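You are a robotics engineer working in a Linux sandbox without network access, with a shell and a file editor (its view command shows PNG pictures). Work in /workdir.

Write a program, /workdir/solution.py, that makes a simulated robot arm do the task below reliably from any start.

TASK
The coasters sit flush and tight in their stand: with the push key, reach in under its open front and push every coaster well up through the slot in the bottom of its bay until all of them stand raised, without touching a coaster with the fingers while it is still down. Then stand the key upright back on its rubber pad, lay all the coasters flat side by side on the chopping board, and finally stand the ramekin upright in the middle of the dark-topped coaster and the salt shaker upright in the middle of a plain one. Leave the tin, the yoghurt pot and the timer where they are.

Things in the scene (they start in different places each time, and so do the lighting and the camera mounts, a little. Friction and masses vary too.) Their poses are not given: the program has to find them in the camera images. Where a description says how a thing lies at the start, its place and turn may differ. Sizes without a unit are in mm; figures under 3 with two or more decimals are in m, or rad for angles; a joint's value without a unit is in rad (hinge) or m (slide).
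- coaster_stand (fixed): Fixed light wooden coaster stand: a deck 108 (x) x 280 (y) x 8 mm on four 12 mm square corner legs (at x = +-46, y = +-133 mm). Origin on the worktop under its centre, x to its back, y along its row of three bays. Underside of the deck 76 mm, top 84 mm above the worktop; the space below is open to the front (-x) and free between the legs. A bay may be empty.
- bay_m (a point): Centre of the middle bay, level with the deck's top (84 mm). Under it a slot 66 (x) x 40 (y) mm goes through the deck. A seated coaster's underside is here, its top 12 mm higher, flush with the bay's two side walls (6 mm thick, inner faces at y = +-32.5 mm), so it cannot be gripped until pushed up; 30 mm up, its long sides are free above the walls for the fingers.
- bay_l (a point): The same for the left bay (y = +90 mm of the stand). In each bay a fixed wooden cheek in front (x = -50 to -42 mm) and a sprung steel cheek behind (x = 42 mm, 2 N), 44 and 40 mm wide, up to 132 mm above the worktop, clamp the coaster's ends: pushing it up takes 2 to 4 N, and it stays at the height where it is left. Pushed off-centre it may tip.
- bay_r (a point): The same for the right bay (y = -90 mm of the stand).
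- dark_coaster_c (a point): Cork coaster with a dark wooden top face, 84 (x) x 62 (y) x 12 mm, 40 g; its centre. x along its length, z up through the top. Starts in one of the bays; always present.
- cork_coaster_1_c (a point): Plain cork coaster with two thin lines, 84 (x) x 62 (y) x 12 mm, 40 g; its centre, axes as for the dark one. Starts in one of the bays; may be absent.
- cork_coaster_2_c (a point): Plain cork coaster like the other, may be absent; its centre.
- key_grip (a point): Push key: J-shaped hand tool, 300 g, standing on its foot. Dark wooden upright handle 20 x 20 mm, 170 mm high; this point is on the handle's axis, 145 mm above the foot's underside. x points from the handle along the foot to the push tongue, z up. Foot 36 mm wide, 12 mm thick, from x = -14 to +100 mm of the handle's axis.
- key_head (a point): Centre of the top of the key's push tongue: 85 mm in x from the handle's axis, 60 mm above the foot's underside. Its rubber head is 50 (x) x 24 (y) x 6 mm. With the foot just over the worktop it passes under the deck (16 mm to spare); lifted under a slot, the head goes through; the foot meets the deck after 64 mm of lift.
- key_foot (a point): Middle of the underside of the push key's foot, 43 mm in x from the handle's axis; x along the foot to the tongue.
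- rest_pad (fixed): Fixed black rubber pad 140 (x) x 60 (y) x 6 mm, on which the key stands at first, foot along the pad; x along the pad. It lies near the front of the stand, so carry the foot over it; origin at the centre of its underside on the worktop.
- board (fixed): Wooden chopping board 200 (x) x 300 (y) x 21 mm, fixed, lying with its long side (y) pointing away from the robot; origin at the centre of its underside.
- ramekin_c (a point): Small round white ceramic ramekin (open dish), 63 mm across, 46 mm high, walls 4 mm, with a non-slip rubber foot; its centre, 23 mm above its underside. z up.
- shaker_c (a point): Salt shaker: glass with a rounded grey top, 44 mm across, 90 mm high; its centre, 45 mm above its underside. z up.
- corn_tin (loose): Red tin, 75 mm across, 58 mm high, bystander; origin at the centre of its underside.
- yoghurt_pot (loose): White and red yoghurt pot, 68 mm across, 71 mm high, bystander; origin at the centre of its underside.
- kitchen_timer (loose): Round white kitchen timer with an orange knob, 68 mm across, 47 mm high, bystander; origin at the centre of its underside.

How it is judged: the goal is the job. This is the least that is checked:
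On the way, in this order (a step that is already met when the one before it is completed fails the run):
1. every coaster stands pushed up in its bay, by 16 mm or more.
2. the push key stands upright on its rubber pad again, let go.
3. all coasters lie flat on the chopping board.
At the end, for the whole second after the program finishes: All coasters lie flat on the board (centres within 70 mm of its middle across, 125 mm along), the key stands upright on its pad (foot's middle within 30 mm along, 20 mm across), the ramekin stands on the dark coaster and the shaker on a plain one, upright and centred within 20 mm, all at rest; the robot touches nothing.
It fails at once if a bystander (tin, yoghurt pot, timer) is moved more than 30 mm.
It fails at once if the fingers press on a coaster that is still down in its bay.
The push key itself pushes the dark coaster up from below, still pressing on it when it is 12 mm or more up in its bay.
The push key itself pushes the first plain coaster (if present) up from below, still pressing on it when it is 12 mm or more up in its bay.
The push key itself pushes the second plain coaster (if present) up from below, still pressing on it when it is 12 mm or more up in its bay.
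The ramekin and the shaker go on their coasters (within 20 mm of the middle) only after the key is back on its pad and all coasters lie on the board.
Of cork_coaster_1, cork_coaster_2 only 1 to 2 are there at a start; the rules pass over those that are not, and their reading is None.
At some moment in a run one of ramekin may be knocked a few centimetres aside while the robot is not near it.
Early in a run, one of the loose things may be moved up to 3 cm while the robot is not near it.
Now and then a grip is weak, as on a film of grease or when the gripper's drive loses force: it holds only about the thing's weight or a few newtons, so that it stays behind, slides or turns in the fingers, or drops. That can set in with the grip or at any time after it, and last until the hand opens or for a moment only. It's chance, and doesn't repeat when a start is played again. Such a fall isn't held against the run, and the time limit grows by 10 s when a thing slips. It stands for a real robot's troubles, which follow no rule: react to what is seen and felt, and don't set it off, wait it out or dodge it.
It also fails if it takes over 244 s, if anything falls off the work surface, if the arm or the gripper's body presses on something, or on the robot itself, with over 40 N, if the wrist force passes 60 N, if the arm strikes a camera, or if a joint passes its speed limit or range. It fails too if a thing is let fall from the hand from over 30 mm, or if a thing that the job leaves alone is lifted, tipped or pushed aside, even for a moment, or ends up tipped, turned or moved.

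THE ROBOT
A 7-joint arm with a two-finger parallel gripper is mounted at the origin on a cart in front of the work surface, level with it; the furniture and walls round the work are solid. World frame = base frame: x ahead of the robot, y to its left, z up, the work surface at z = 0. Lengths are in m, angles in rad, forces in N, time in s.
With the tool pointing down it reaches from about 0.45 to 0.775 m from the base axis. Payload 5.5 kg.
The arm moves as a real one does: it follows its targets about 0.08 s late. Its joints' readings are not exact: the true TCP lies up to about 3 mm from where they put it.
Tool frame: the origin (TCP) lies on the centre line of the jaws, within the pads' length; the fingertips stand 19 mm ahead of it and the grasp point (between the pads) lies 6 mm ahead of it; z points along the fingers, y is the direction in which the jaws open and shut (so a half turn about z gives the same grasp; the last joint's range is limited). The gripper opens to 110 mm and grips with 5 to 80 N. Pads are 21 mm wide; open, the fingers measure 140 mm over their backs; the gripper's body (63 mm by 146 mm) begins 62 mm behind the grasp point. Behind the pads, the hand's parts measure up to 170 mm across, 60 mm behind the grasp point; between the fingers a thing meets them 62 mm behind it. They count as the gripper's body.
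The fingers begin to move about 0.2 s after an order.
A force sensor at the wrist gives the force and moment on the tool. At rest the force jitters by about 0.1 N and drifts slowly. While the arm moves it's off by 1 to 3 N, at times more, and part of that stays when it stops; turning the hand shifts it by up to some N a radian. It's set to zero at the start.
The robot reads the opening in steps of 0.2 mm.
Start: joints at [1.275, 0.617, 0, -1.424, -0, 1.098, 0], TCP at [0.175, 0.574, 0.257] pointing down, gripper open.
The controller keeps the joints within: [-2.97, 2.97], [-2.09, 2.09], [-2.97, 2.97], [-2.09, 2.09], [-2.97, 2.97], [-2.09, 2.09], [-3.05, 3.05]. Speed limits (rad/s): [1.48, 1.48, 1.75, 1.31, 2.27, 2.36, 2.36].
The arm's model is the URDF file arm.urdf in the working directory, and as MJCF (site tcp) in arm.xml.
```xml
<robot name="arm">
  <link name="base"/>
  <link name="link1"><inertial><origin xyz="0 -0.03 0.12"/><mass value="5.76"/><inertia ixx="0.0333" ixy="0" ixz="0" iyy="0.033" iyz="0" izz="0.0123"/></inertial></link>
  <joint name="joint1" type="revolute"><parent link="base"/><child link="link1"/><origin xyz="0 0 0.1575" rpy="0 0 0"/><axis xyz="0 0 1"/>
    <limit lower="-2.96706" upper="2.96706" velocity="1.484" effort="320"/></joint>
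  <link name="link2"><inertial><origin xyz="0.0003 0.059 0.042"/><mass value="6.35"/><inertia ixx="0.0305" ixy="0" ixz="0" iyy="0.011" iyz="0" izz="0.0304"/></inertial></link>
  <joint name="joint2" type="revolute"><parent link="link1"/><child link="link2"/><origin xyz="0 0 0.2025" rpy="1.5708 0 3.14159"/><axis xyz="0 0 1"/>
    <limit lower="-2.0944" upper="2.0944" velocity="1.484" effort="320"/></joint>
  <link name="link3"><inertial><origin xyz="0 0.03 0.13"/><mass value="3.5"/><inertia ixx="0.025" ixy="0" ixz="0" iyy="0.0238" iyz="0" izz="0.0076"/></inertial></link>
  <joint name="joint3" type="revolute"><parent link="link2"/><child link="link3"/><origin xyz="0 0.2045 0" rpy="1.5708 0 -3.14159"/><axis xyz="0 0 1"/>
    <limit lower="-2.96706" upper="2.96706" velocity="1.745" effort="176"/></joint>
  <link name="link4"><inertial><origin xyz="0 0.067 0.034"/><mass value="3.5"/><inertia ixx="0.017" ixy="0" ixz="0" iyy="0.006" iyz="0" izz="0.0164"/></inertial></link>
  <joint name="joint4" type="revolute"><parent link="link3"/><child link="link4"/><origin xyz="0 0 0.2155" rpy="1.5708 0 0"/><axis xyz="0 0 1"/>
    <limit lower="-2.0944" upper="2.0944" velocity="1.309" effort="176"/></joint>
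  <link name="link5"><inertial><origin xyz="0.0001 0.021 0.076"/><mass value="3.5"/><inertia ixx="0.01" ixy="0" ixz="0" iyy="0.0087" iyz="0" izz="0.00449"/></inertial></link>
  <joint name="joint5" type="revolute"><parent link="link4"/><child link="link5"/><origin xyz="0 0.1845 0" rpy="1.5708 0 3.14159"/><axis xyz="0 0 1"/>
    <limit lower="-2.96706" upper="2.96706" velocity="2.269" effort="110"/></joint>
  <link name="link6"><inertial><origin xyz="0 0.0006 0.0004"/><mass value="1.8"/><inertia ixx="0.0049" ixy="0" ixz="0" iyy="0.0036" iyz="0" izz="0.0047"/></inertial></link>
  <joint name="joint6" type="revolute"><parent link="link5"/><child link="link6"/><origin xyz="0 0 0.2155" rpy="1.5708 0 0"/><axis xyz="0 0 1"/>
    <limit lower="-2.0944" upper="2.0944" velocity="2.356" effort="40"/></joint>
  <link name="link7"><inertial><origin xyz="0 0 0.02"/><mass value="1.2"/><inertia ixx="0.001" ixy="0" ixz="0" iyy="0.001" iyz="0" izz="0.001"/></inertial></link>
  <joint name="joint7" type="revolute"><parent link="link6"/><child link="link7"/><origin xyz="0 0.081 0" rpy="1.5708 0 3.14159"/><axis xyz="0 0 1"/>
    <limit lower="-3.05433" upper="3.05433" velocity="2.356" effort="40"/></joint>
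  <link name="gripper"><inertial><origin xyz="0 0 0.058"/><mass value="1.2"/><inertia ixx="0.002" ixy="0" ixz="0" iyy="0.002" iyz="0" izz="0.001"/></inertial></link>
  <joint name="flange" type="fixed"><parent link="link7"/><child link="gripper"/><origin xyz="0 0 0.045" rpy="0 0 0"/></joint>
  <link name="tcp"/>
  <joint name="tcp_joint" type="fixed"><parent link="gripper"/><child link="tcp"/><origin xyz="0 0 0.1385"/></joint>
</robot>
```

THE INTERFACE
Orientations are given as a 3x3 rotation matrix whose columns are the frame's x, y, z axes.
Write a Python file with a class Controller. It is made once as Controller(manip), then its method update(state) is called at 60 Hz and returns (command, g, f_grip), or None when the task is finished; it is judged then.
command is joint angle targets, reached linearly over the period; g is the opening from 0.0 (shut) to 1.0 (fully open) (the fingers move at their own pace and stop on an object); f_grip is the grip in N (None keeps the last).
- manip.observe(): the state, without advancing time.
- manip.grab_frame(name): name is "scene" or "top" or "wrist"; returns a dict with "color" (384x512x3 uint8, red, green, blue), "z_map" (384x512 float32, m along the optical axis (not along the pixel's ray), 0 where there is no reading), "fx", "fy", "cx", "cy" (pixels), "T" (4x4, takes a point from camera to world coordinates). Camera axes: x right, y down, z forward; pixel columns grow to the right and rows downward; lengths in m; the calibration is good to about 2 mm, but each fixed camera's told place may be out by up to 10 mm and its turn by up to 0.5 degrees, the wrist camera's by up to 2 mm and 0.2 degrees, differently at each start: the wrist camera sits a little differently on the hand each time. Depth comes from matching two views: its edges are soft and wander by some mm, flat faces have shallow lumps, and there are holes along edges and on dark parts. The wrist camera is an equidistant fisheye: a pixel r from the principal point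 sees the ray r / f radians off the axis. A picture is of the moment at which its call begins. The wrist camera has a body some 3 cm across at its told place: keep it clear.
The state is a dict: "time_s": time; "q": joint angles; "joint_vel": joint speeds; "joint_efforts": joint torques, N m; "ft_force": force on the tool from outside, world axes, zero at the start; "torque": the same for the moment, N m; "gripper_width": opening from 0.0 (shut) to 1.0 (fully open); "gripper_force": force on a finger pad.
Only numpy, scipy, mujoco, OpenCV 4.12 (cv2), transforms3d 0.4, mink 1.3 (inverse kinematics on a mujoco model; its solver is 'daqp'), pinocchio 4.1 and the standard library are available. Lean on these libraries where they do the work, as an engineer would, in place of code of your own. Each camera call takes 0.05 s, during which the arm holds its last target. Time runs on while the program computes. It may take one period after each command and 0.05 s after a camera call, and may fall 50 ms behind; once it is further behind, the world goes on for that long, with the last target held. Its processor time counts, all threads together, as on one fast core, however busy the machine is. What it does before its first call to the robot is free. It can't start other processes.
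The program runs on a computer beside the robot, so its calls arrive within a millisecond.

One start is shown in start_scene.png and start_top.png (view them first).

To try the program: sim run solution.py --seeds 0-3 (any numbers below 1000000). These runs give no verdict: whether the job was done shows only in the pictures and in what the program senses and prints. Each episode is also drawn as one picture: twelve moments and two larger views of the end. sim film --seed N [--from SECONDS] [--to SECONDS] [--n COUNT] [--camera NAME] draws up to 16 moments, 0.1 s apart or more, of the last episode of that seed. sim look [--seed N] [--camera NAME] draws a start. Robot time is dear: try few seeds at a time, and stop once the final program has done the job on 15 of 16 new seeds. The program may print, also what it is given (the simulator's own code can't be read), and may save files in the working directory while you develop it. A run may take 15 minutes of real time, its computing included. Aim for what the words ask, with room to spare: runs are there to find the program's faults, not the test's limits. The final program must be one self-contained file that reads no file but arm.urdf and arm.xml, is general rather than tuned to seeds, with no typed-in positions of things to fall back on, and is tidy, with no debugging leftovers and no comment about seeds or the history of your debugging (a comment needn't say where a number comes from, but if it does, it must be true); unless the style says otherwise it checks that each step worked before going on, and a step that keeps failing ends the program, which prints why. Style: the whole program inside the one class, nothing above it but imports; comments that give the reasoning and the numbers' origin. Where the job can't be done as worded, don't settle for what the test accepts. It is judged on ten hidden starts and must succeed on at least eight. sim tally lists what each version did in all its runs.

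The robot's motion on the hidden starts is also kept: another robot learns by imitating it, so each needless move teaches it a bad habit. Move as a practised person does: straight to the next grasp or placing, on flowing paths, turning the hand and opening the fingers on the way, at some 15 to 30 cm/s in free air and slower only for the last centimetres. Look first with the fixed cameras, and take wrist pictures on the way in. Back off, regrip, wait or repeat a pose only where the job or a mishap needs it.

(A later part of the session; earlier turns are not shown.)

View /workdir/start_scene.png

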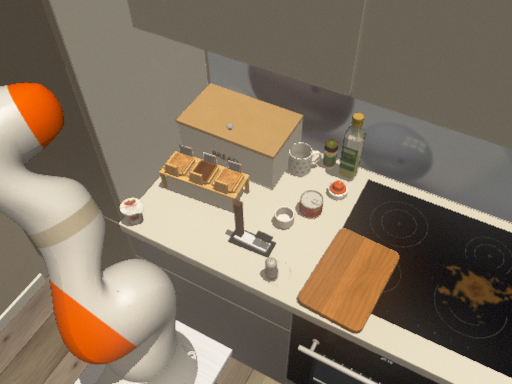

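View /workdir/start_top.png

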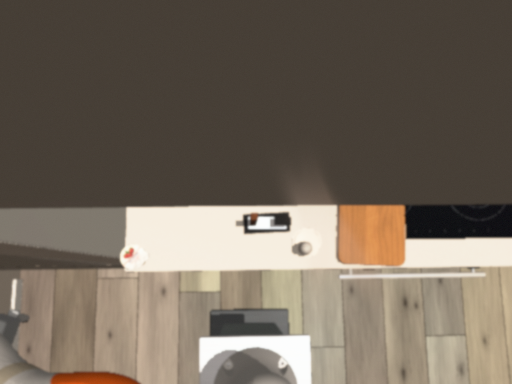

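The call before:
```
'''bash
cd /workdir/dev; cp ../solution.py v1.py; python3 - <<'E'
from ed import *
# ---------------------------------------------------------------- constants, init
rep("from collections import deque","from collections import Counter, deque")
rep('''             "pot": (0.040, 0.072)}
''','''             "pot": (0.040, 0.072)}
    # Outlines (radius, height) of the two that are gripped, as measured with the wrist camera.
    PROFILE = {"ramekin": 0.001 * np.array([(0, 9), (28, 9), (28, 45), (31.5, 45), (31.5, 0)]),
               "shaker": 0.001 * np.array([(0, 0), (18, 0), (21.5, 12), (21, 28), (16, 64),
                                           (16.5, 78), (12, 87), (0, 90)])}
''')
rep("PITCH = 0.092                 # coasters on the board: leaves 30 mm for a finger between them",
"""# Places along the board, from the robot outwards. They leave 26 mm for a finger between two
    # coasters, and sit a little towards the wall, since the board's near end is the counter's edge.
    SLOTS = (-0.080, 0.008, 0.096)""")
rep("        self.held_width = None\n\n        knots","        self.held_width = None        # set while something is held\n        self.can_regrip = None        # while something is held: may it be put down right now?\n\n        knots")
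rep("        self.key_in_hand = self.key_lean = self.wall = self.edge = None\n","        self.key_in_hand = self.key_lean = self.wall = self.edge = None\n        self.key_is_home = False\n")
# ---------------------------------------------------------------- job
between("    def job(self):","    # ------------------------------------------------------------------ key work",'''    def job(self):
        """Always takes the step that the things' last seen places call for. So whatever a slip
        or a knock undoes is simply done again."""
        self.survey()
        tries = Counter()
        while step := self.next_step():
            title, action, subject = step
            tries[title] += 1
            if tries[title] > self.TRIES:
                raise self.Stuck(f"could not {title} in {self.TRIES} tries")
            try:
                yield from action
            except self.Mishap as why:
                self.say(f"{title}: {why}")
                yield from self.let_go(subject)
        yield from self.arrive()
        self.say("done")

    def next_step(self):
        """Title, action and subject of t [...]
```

```text
0 [0.27 0.69 0.19 0.02] [ 0.4713 -0.0161 -1.6232] [0.86, 0.85, 0.94, 0.68, 0.87] 0.554 lean 22.0 roll [0. 3.] [(True, 0.1412, 0.164), (True, 0.3158, 0.168), (True, 0.1107, 0.276)]
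1 [0.23 0.8  0.41 0.02] [ 0.5354  0.1492 -1.4137] [0.81, 0.8, 0.9, 0.86, 0.85] 0.556 lean 30.0 roll [0. 0.] [(True, 0.3267, 0.165), (True, 0.2432, 0.164), (True, 0.1292, 0.272)]
2 [0.23 0.04 0.04 0.02] [ 0.4108  0.1501 -1.309 ] [0.88, 0.78, 0.9, 0.7, 0.75] 0.556 lean 0.0 roll [0. 0.] [(True, 0.0, 0.162), (True, 0.0042, 0.162), (True, 0.0896, 0.275)]
3 [0.22 0.05 0.05 0.02] [ 0.4265  0.0059 -1.5708] [0.82, 0.75, 0.77, 0.7, 0.81] 0.553 lean 0.0 roll [0. 0.] [(True, 0.0229, 0.162), (True, 0.0, 0.162), (True, 0.1121, 0.292)]
4 [0.23 0.1  0.09 0.02] [ 0.3972  0.1049 -1.4137] [0.88, 0.85, 0.9, 0.51, 0.84] 0.557 lean 0.0 roll [0. 0.] [(True, 0.0204, 0.162), (True, 0.0121, 0.162), (True, 0.0843, 0.275)]
5 [0.24 0.16 0.16 0.02] [ 0.4623 -0.0106 -1.5708] [0.86, 0.75, 0.91, 0.73, 0.85] 0.557 lean 0.0 roll [0. 0.] [(True, 0.03, 0.162), (True, 0.0387, 0.162), (True, 0.1043, 0.286)]
6 [0.23 0.02 0.02 0.02] [ 0.433   0.1537 -1.5184] [0.81, 0.77, 0.94, 0.7, 0.88] 0.556 lean 0.0 roll [0. 0.] [(True, 0.0, 0.162), (True, 0.0, 0.162), (True, 0.0848, 0.275)]
7 [0.24 0.07 0.07 0.02] [ 0.4223  0.1294 -1.4661] [0.83, 0.81, 0.93, 0.7, 0.77] 0.552 lean 0.0 roll [0. 3.] [(True, 0.0258, 0.162), (True, 0.0241, 0.162), (True, 0.0876, 0.275)]
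8 [0.22 0.59 0.14 0.02] [ 0.4211 -0.081  -1.5708] [0.83, 0.79, 0.84, 0.7, 0.54] 0.556 lean 38.0 roll [0. 0.] [(True, 0.0323, 0.161), (True, 0.1164, 0.161), (True, 0.1273, 0.273)]
9 [0.22 0.04 0.03 0.02] [ 0.4186  0.1088 -1.4137] [0.91, 0.82, 0.86, 0.81, 0.74] 0.553 lean 0.0 roll [0. 0.] [(True, 0.0133, 0.162), (True, 0.0, 0.162), (True, 0.0935, 0.276)]
10 [0.22 0.12 0.12 0.02] [ 0.4236  0.0231 -1.6232] [0.81, 0.8, 0.84, 0.86, 0.82] 0.555 lean 0.0 roll [0. 0.] [(True, 0.0288, 0.163), (True, 0.0376, 0.162), (True, 0.117, 0.286)]
11 [0.23 0.09 0.09 0.02] [ 0.4047  0.0467 -1.4661] [0.78, 0.74, 0.96, 0.84, 0.79] 0.557 lean 0.0 roll [-1.  0.] [(True, 0.0037, 0.162), (True, 0.0023, 0.162), (True, 0.1022, 0.287)]
12 [0.23 0.14 0.13 0.02] [ 0.4953 -0.0853 -1.309 ] [0.82, 0.72, 0.87, 0.62, 0.71] 0.559 lean 0.0 roll [0. 0.] [(True, 0.0402, 0.162), (True, 0.0321, 0.162), (True, 0.1319, 0.295)]
13 [0.23 0.07 0.07 0.02] [ 0.4053  0.0084 -1.5708] [0.81, 0.73, 0.88, 0.84, 0.8] 0.553 lean 0.0 roll [-2.  0.] [(True, 0.0317, 0.162), (True, 0.0332, 0.162), (True, 0.1134, 0.296)]
14 [0.25 0.05 0.05 0.02] [ 0.4162  0.0968 -1.5708] [0.83, 0.8, 0.91, 0.89, 0.82] 0.553 lean 0.0 roll [0. 0.] [(True, 0.0184, 0.162), (True, 0.0, 0.162), (True, 0.1076, 0.275)]
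15 [0.24 0.05 0.04 0.02] [ 0.4339  0.0727 -1.5708] [0.86, 0.74, 0.91, 0.89, 0.83] 0.555 lean 0.0 roll [0. 0.] [(True, 0.0, 0.162), (True, 0.0042, 0.162), (True, 0.098, 0.275)]
16 [0.24 0.15 0.14 0.02] [ 0.5154 -0.0893 -1.5184] [0.83, 0.71, 0.88, 0.78, 0.84] 0.556 lean 0.0 roll [0. 2.] [(True, 0.1011, 0.162), (True, 0.0639, 0.162), (True, 0.1198, 0.291)]
17 [0.24 0.02 0.02 0.02] [ 0.4056  0.1344 -1.4661] [0.85, 0.83, 0.9, 0.92, 0.61] 0.555 lean 0.0 roll [0. 0.] [(True, 0.0, 0.162), (True, 0.0, 0.162), (True, 0.0707, 0.275)]
18 [0.24 0.04 0.04 0.02] [ 0.4492  0.0451 -1.4137] [0.81, 0.8, 0.84, 0.84, 0.88] 0.552 lean 0.0 roll [0. 0.] [(True, 0.0177, 0.162), (True, 0.0, 0.162), (True, 0.1204, 0.275)]
19 [0.23 0.04 0.04 0.02] [ 0.4202  0.038  -1.4661] [0.87, 0.77, 0.72, 0.57, 0.77] 0.556 lean 0.0 roll [0. 0.] [(True, 0.0209, 0.162), (True, 0.0, 0.162), (True, 0.1271, 0.275)]
20 [0.25 0.57 0.14 0.02] [ 0.4013 -0.0748 -1.5708] [0.82, 0.79, 0.96, 0.92, 0.76] 0.557 lean 30.0 roll [0. 0.] [(True, 0.0349, 0.161), (True, 0.0714, 0.161), (True, 0.112, 0.281)]
21 [0.23 0.02 0.02 0.02] [ 0.4533  0.0894 -1.6755] [0.82, 0.79, 0.91, 0.95, 0.75] 0.558 lean 0.0 roll [0. 0.] [(True, 0.0, 0.162), (True, 0.0, 0.162), (True, 0.0894, 0.275)]
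22 [0.24 0.03 0.03 0.02] [ 0.4441  0.053  -1.5708] [0.82, 0.74, 0.88, 0.68, 0.7] 0.558 lean 0.0 roll [0. 0.] [(True, 0.0, 0.162), (True, 0.0049, 0.162), (True, 0.0935, 0.275)]
23 [0.24 0.02 0.02 0.02] [ 0.4263  0.1878 -1.4661] [0.85, 0.52, 0.93, 0.73, 0.51] 0.56 lean 0.0 roll [0. 0.] [(True, 0.0, 0.162), (True, 0.0, 0.162), (True, 0.0807, 0.275)]
seed 0: ran (53.88 s, 0.78 s of it while the program computed)
  peaks (forces smoothed over 0.04 s; joint_speed as a share of its limit): {'wrist_N': 22.23, 'joint_speed': 0.81}
       0.0 s     stand [511.3 199.1   0.   -6.1] False 0 0
       3.6 s     key True [484.4  -4.9   7.7 -94.6   0.2  -0.1] pad [472.1 -49.9   0.  -94.6]
       3.6 s     stand [515.6 204.9   1.7  -4.8] True [24. 12.] 0
       5.0 s     inhand [111.2  -0.  -52.9   0.  -22.    0. ]
       5.5 s     inhand [111.1  -0.  -53.1   0.  -21.9   0. ]
       6.6 s     inhand [111.   -0.  -53.    0.  -21.9   0. ]
       7.4 s     stand [516.9 203.7   1.1  -4.8] True [24. 15.] 0
       7.4 s     inhand [111.   -0.  -52.9   0.  -21.9   0. ]
       8.4 s     inhand [111.   -0.  -53.2   0.  -21.8   0. ]
       8.4 s  plain coaster of the right bay is up by 31 mm
       9.6 s     stand [518.  204.3   1.4  -4.6] True [25. 17.] 0
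       9.6 s     inhand [111.   -0.  -53.2   0.  -21.8   0. ]
      10.6 s     inhand [111.   -0.  -53.1   0.  -21.9   0. ]
      10.6 s  dark coaster of the middle bay is up by 32 mm
      11.9 s     stand [519.3 203.4   1.1  -4.6] True [17. 21.] 0
      11.9 s     inhand [110.9   0.  -53.2   0.  -21.7   0. ]
      12.9 s     inhand [110.9  -0.  -53.4   0.  -21.7   0. ]
      12.9 s  plain coaster of the left bay is up by 31 mm
      13.4 s     inhand [111.1  -0.  -53.    0.  -21.9   0. ]
      14.4 s     inhand [111.1  -0.  -53.1   0.  -21.8   0. ]
      15.5 s     inhand [111.1  -0.  -53.    0.  -21.9   0. ]
      15.9 s     inhand [111.1  -0.  -53.1   0.  -21.9   0. ]
      17.0 s     key True [482.3  -2.9   7.5 -93.7   0.   -0.2] pad [480.  -45.9   1.7 -93.6]
      17.0 s  key is back on its pad
      18.4 s     stand [515.5 202.6   0.9  -4.9] True [75. 33.] 0
      18.4 s     coaster True [507.8 112.4 123.2  -4.9   0.1   0.2]
      23.3 s     coaster True [ 430.4 -349.7   28.3  -85.6    0.     0.2]
      23.3 s  plain coaster of the right bay lies on the board
      25.7 s     stand [516.5 202.4   0.8  -4.8] True [84. 33.] 0
      25.7 s     coaster True [516.4 201.4 123.9  -4.8   0.2   0.2]
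      30.7 s     coaster True [ 517.9 -344.3   28.9  -87.6    0.     0.2]
      30.7 s  dark coaster of the middle bay lies on the board
      33.2 s     stand [517.7 202.2   0.9  -4.9] True [76. 28.] 0
      33.2 s     coaster True [525.2 290.5 123.1  -4.9   0.2   3.2]
      38.6 s     coaster True [ 605.7 -342.1   28.7  -89.6    0.1    0.3]
      38.6 s  plain coaster of the left bay lies on the board
      39.4 s     ramekin True [ 538.4 -178.3    1.4    0.     0.     0. ]
      43.3 s     ramekin True [ 517.2 -344.2   34.6    0.     0.     0. ]
      43.3 s     coaster False [ 517.9 -344.3   28.9  -87.6    0.     0.2]
      43.3 s  ramekin stands on the dark coaster of the middle bay
      43.6 s     coaster False [ 517.9 -344.3   28.9  -87.6    0.     0.2]
      44.7 s     coaster False [ 355.1 -351.6    1.4    0.     0.     0. ]
      45.8 s     coaster False [ 355.1 -351.6    1.4    0.     0.     0. ]
      46.5 s     coaster False [ 355.1 -351.6    1.4    0.     0.     0. ]
      47.4 s     coaster False [ 355.1 -351.6    1.4    0.     0.     0. ]
      48.4 s     coaster False [ 355.1 -351.6    1.4    0.     0.     0. ]
      49.3 s     coaster False [ 355.1 -351.6    1.4    0.     0.     0. ]
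      50.6 s     coaster False [ 355.1 -351.6    1.4    0.     0.     0. ]
      52.5 s     coaster False [ 355.1 -351.6    1.4    0.     0.     0. ]
      52.5 s  giving up: cannot find the dark coaster of the middle bay
seed 2: ran (48.27 s, 0.25 s of it while the program computed)
  peaks (forces smoothed over 0.04 s; joint_speed as a share of its limit): {'wrist_N': 21.51, 'joint_speed': 0.8}
       0.0 s     stand [524.2 146.4   0.    0.6] False 0 0
       2.5 s     key True [432.2 148.9   6.3 -79.7  -0.1  -0.8] pad [414.5 112.6   0.  -86.7]
       2.5 s     stand [543.2 139.9   0.1   1. ] True [78. 28.] 0
       4.0 s     inhand [ 85.5   0.  -90.8   0.    0.    0. ]
       4.5 s     inhand [ 85.3   0.  -90.9   0.    0.2   0. ]
       5.3 s     stand [542.8 139.9   0.3   1.6] True [30. 33.] 0
       5.3 s     inhand [ 85.4   0.  -91.1   0.    0.1   0. ]
       6.3 s     inhand [ 85.3   0.  -91.    0.    0.2   0. ]
       6.3 s  plain coaster of the left bay is up by 31 mm
       7.5 s     stand [541.8 139.8   0.2   1.1] True [29.  4.] 0
       7.5 s     inhand [ 85.4   0.  -91.    0.    0.1   0. ]
       8.6 s     inhand [ 85.    0.  -91.4   0.    0.4   0. ]
       8.6 s  plain coaster of the middle bay is up by 31 mm
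       9.8 s     stand [540.9 137.9   0.5   1.2] True [28. 33.] 0
       9.8 s     inhand [ 85.4   0.  -91.    0.    0.1   0. ]
      10.8 s     inhand [ 85.2   0.  -91.1   0.    0.2   0. ]
      10.8 s  dark coaster of the right bay is up by 32 mm
      11.3 s     inhand [ 85.3   0.  -91.1   0.    0.2   0. ]
      12.6 s     inhand [ 85.5   0.  -90.9  -0.    0.1   0. ]
      13.7 s     key True [427.1 147.6   6.4 -85.8  -0.    0. ] pad [431.6 104.9   0.1 -85.8]
      13.7 s  key is back on its pad
      15.0 s     stand [540.2 137.9   0.6   1.5] True [102.  33.] 0
      15.0 s     coaster True [542.6  48.5 123.6   1.5   0.2   0.1]
      19.4 s     coaster True [ 508.  -347.    28.3  -85.9   -0.1   -0. ]
      19.4 s  dark coaster of the right bay lies on the board
      21.5 s     stand [540.7 138.8   0.7   1.4] True [86. 33.] 0
      21.5 s     coaster True [540.7 137.2 122.8   1.4   0.2   0. ]
      26.3 s     coaster True [ 420.8 -354.6   27.7  -85.9    0.1   -0.1]
      26.3 s  plain coaster of the middle bay lies on the board
      28.8 s     stand [542.1 139.1   0.5   1.4] True [97. 35.] 0
      28.8 s     coaster True [539.9 227.3 122.7   1.4   0.2  -0. ]
      33.8 s     coaster True [ 596.5 -342.2   28.1  -85.9    0.1   -0.1]
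      33.8 s  plain coaster of the left bay lies on the board
      34.6 s     ramekin True [ 559.5 -178.7    1.1    0.     0.     0. ]
      38.5 s     ramekin True [ 507.8 -343.5   34.     0.     0.     0. ]
      38.5 s     coaster False [ 508.  -347.    28.3  -85.9   -0.1   -0. ]
      38.5 s  ramekin stands on the dark coaster of the right bay
      38.8 s     coaster False [ 508.  -347.    28.3  -85.9   -0.1   -0. ]
      39.6 s     coaster False [ 497.6 -380.1    0.9    0.     0.     0. ]
      40.2 s     coaster False [ 497.6 -380.1    0.9    0.     0.     0. ]
      40.9 s     coaster False [ 497.6 -380.1    0.9    0.     0.     0. ]
      41.8 s     coaster False [ 497.6 -380.1    0.9    0.     0.     0. ]
      42.8 s     coaster False [ 497.6 -380.1    0.9    0.     0.     0. ]
      43.7 s     coaster False [ 497.6 -380.1    0.9    0.     0.     0. ]
      45.0 s     coaster False [ 497.6 -380.1    0.9    0.     0.     0. ]
      46.9 s     coaster False [ 497.6 -380.1    0.9    0.     0.     0. ]
      46.9 s  giving up: cannot find the dark coaster of the right bay
seed 0 drawn, picture: /workdir/pics/film_36_0.png
seed 2 drawn, picture: /workdir/pics/film_36_2.png
2 run
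```

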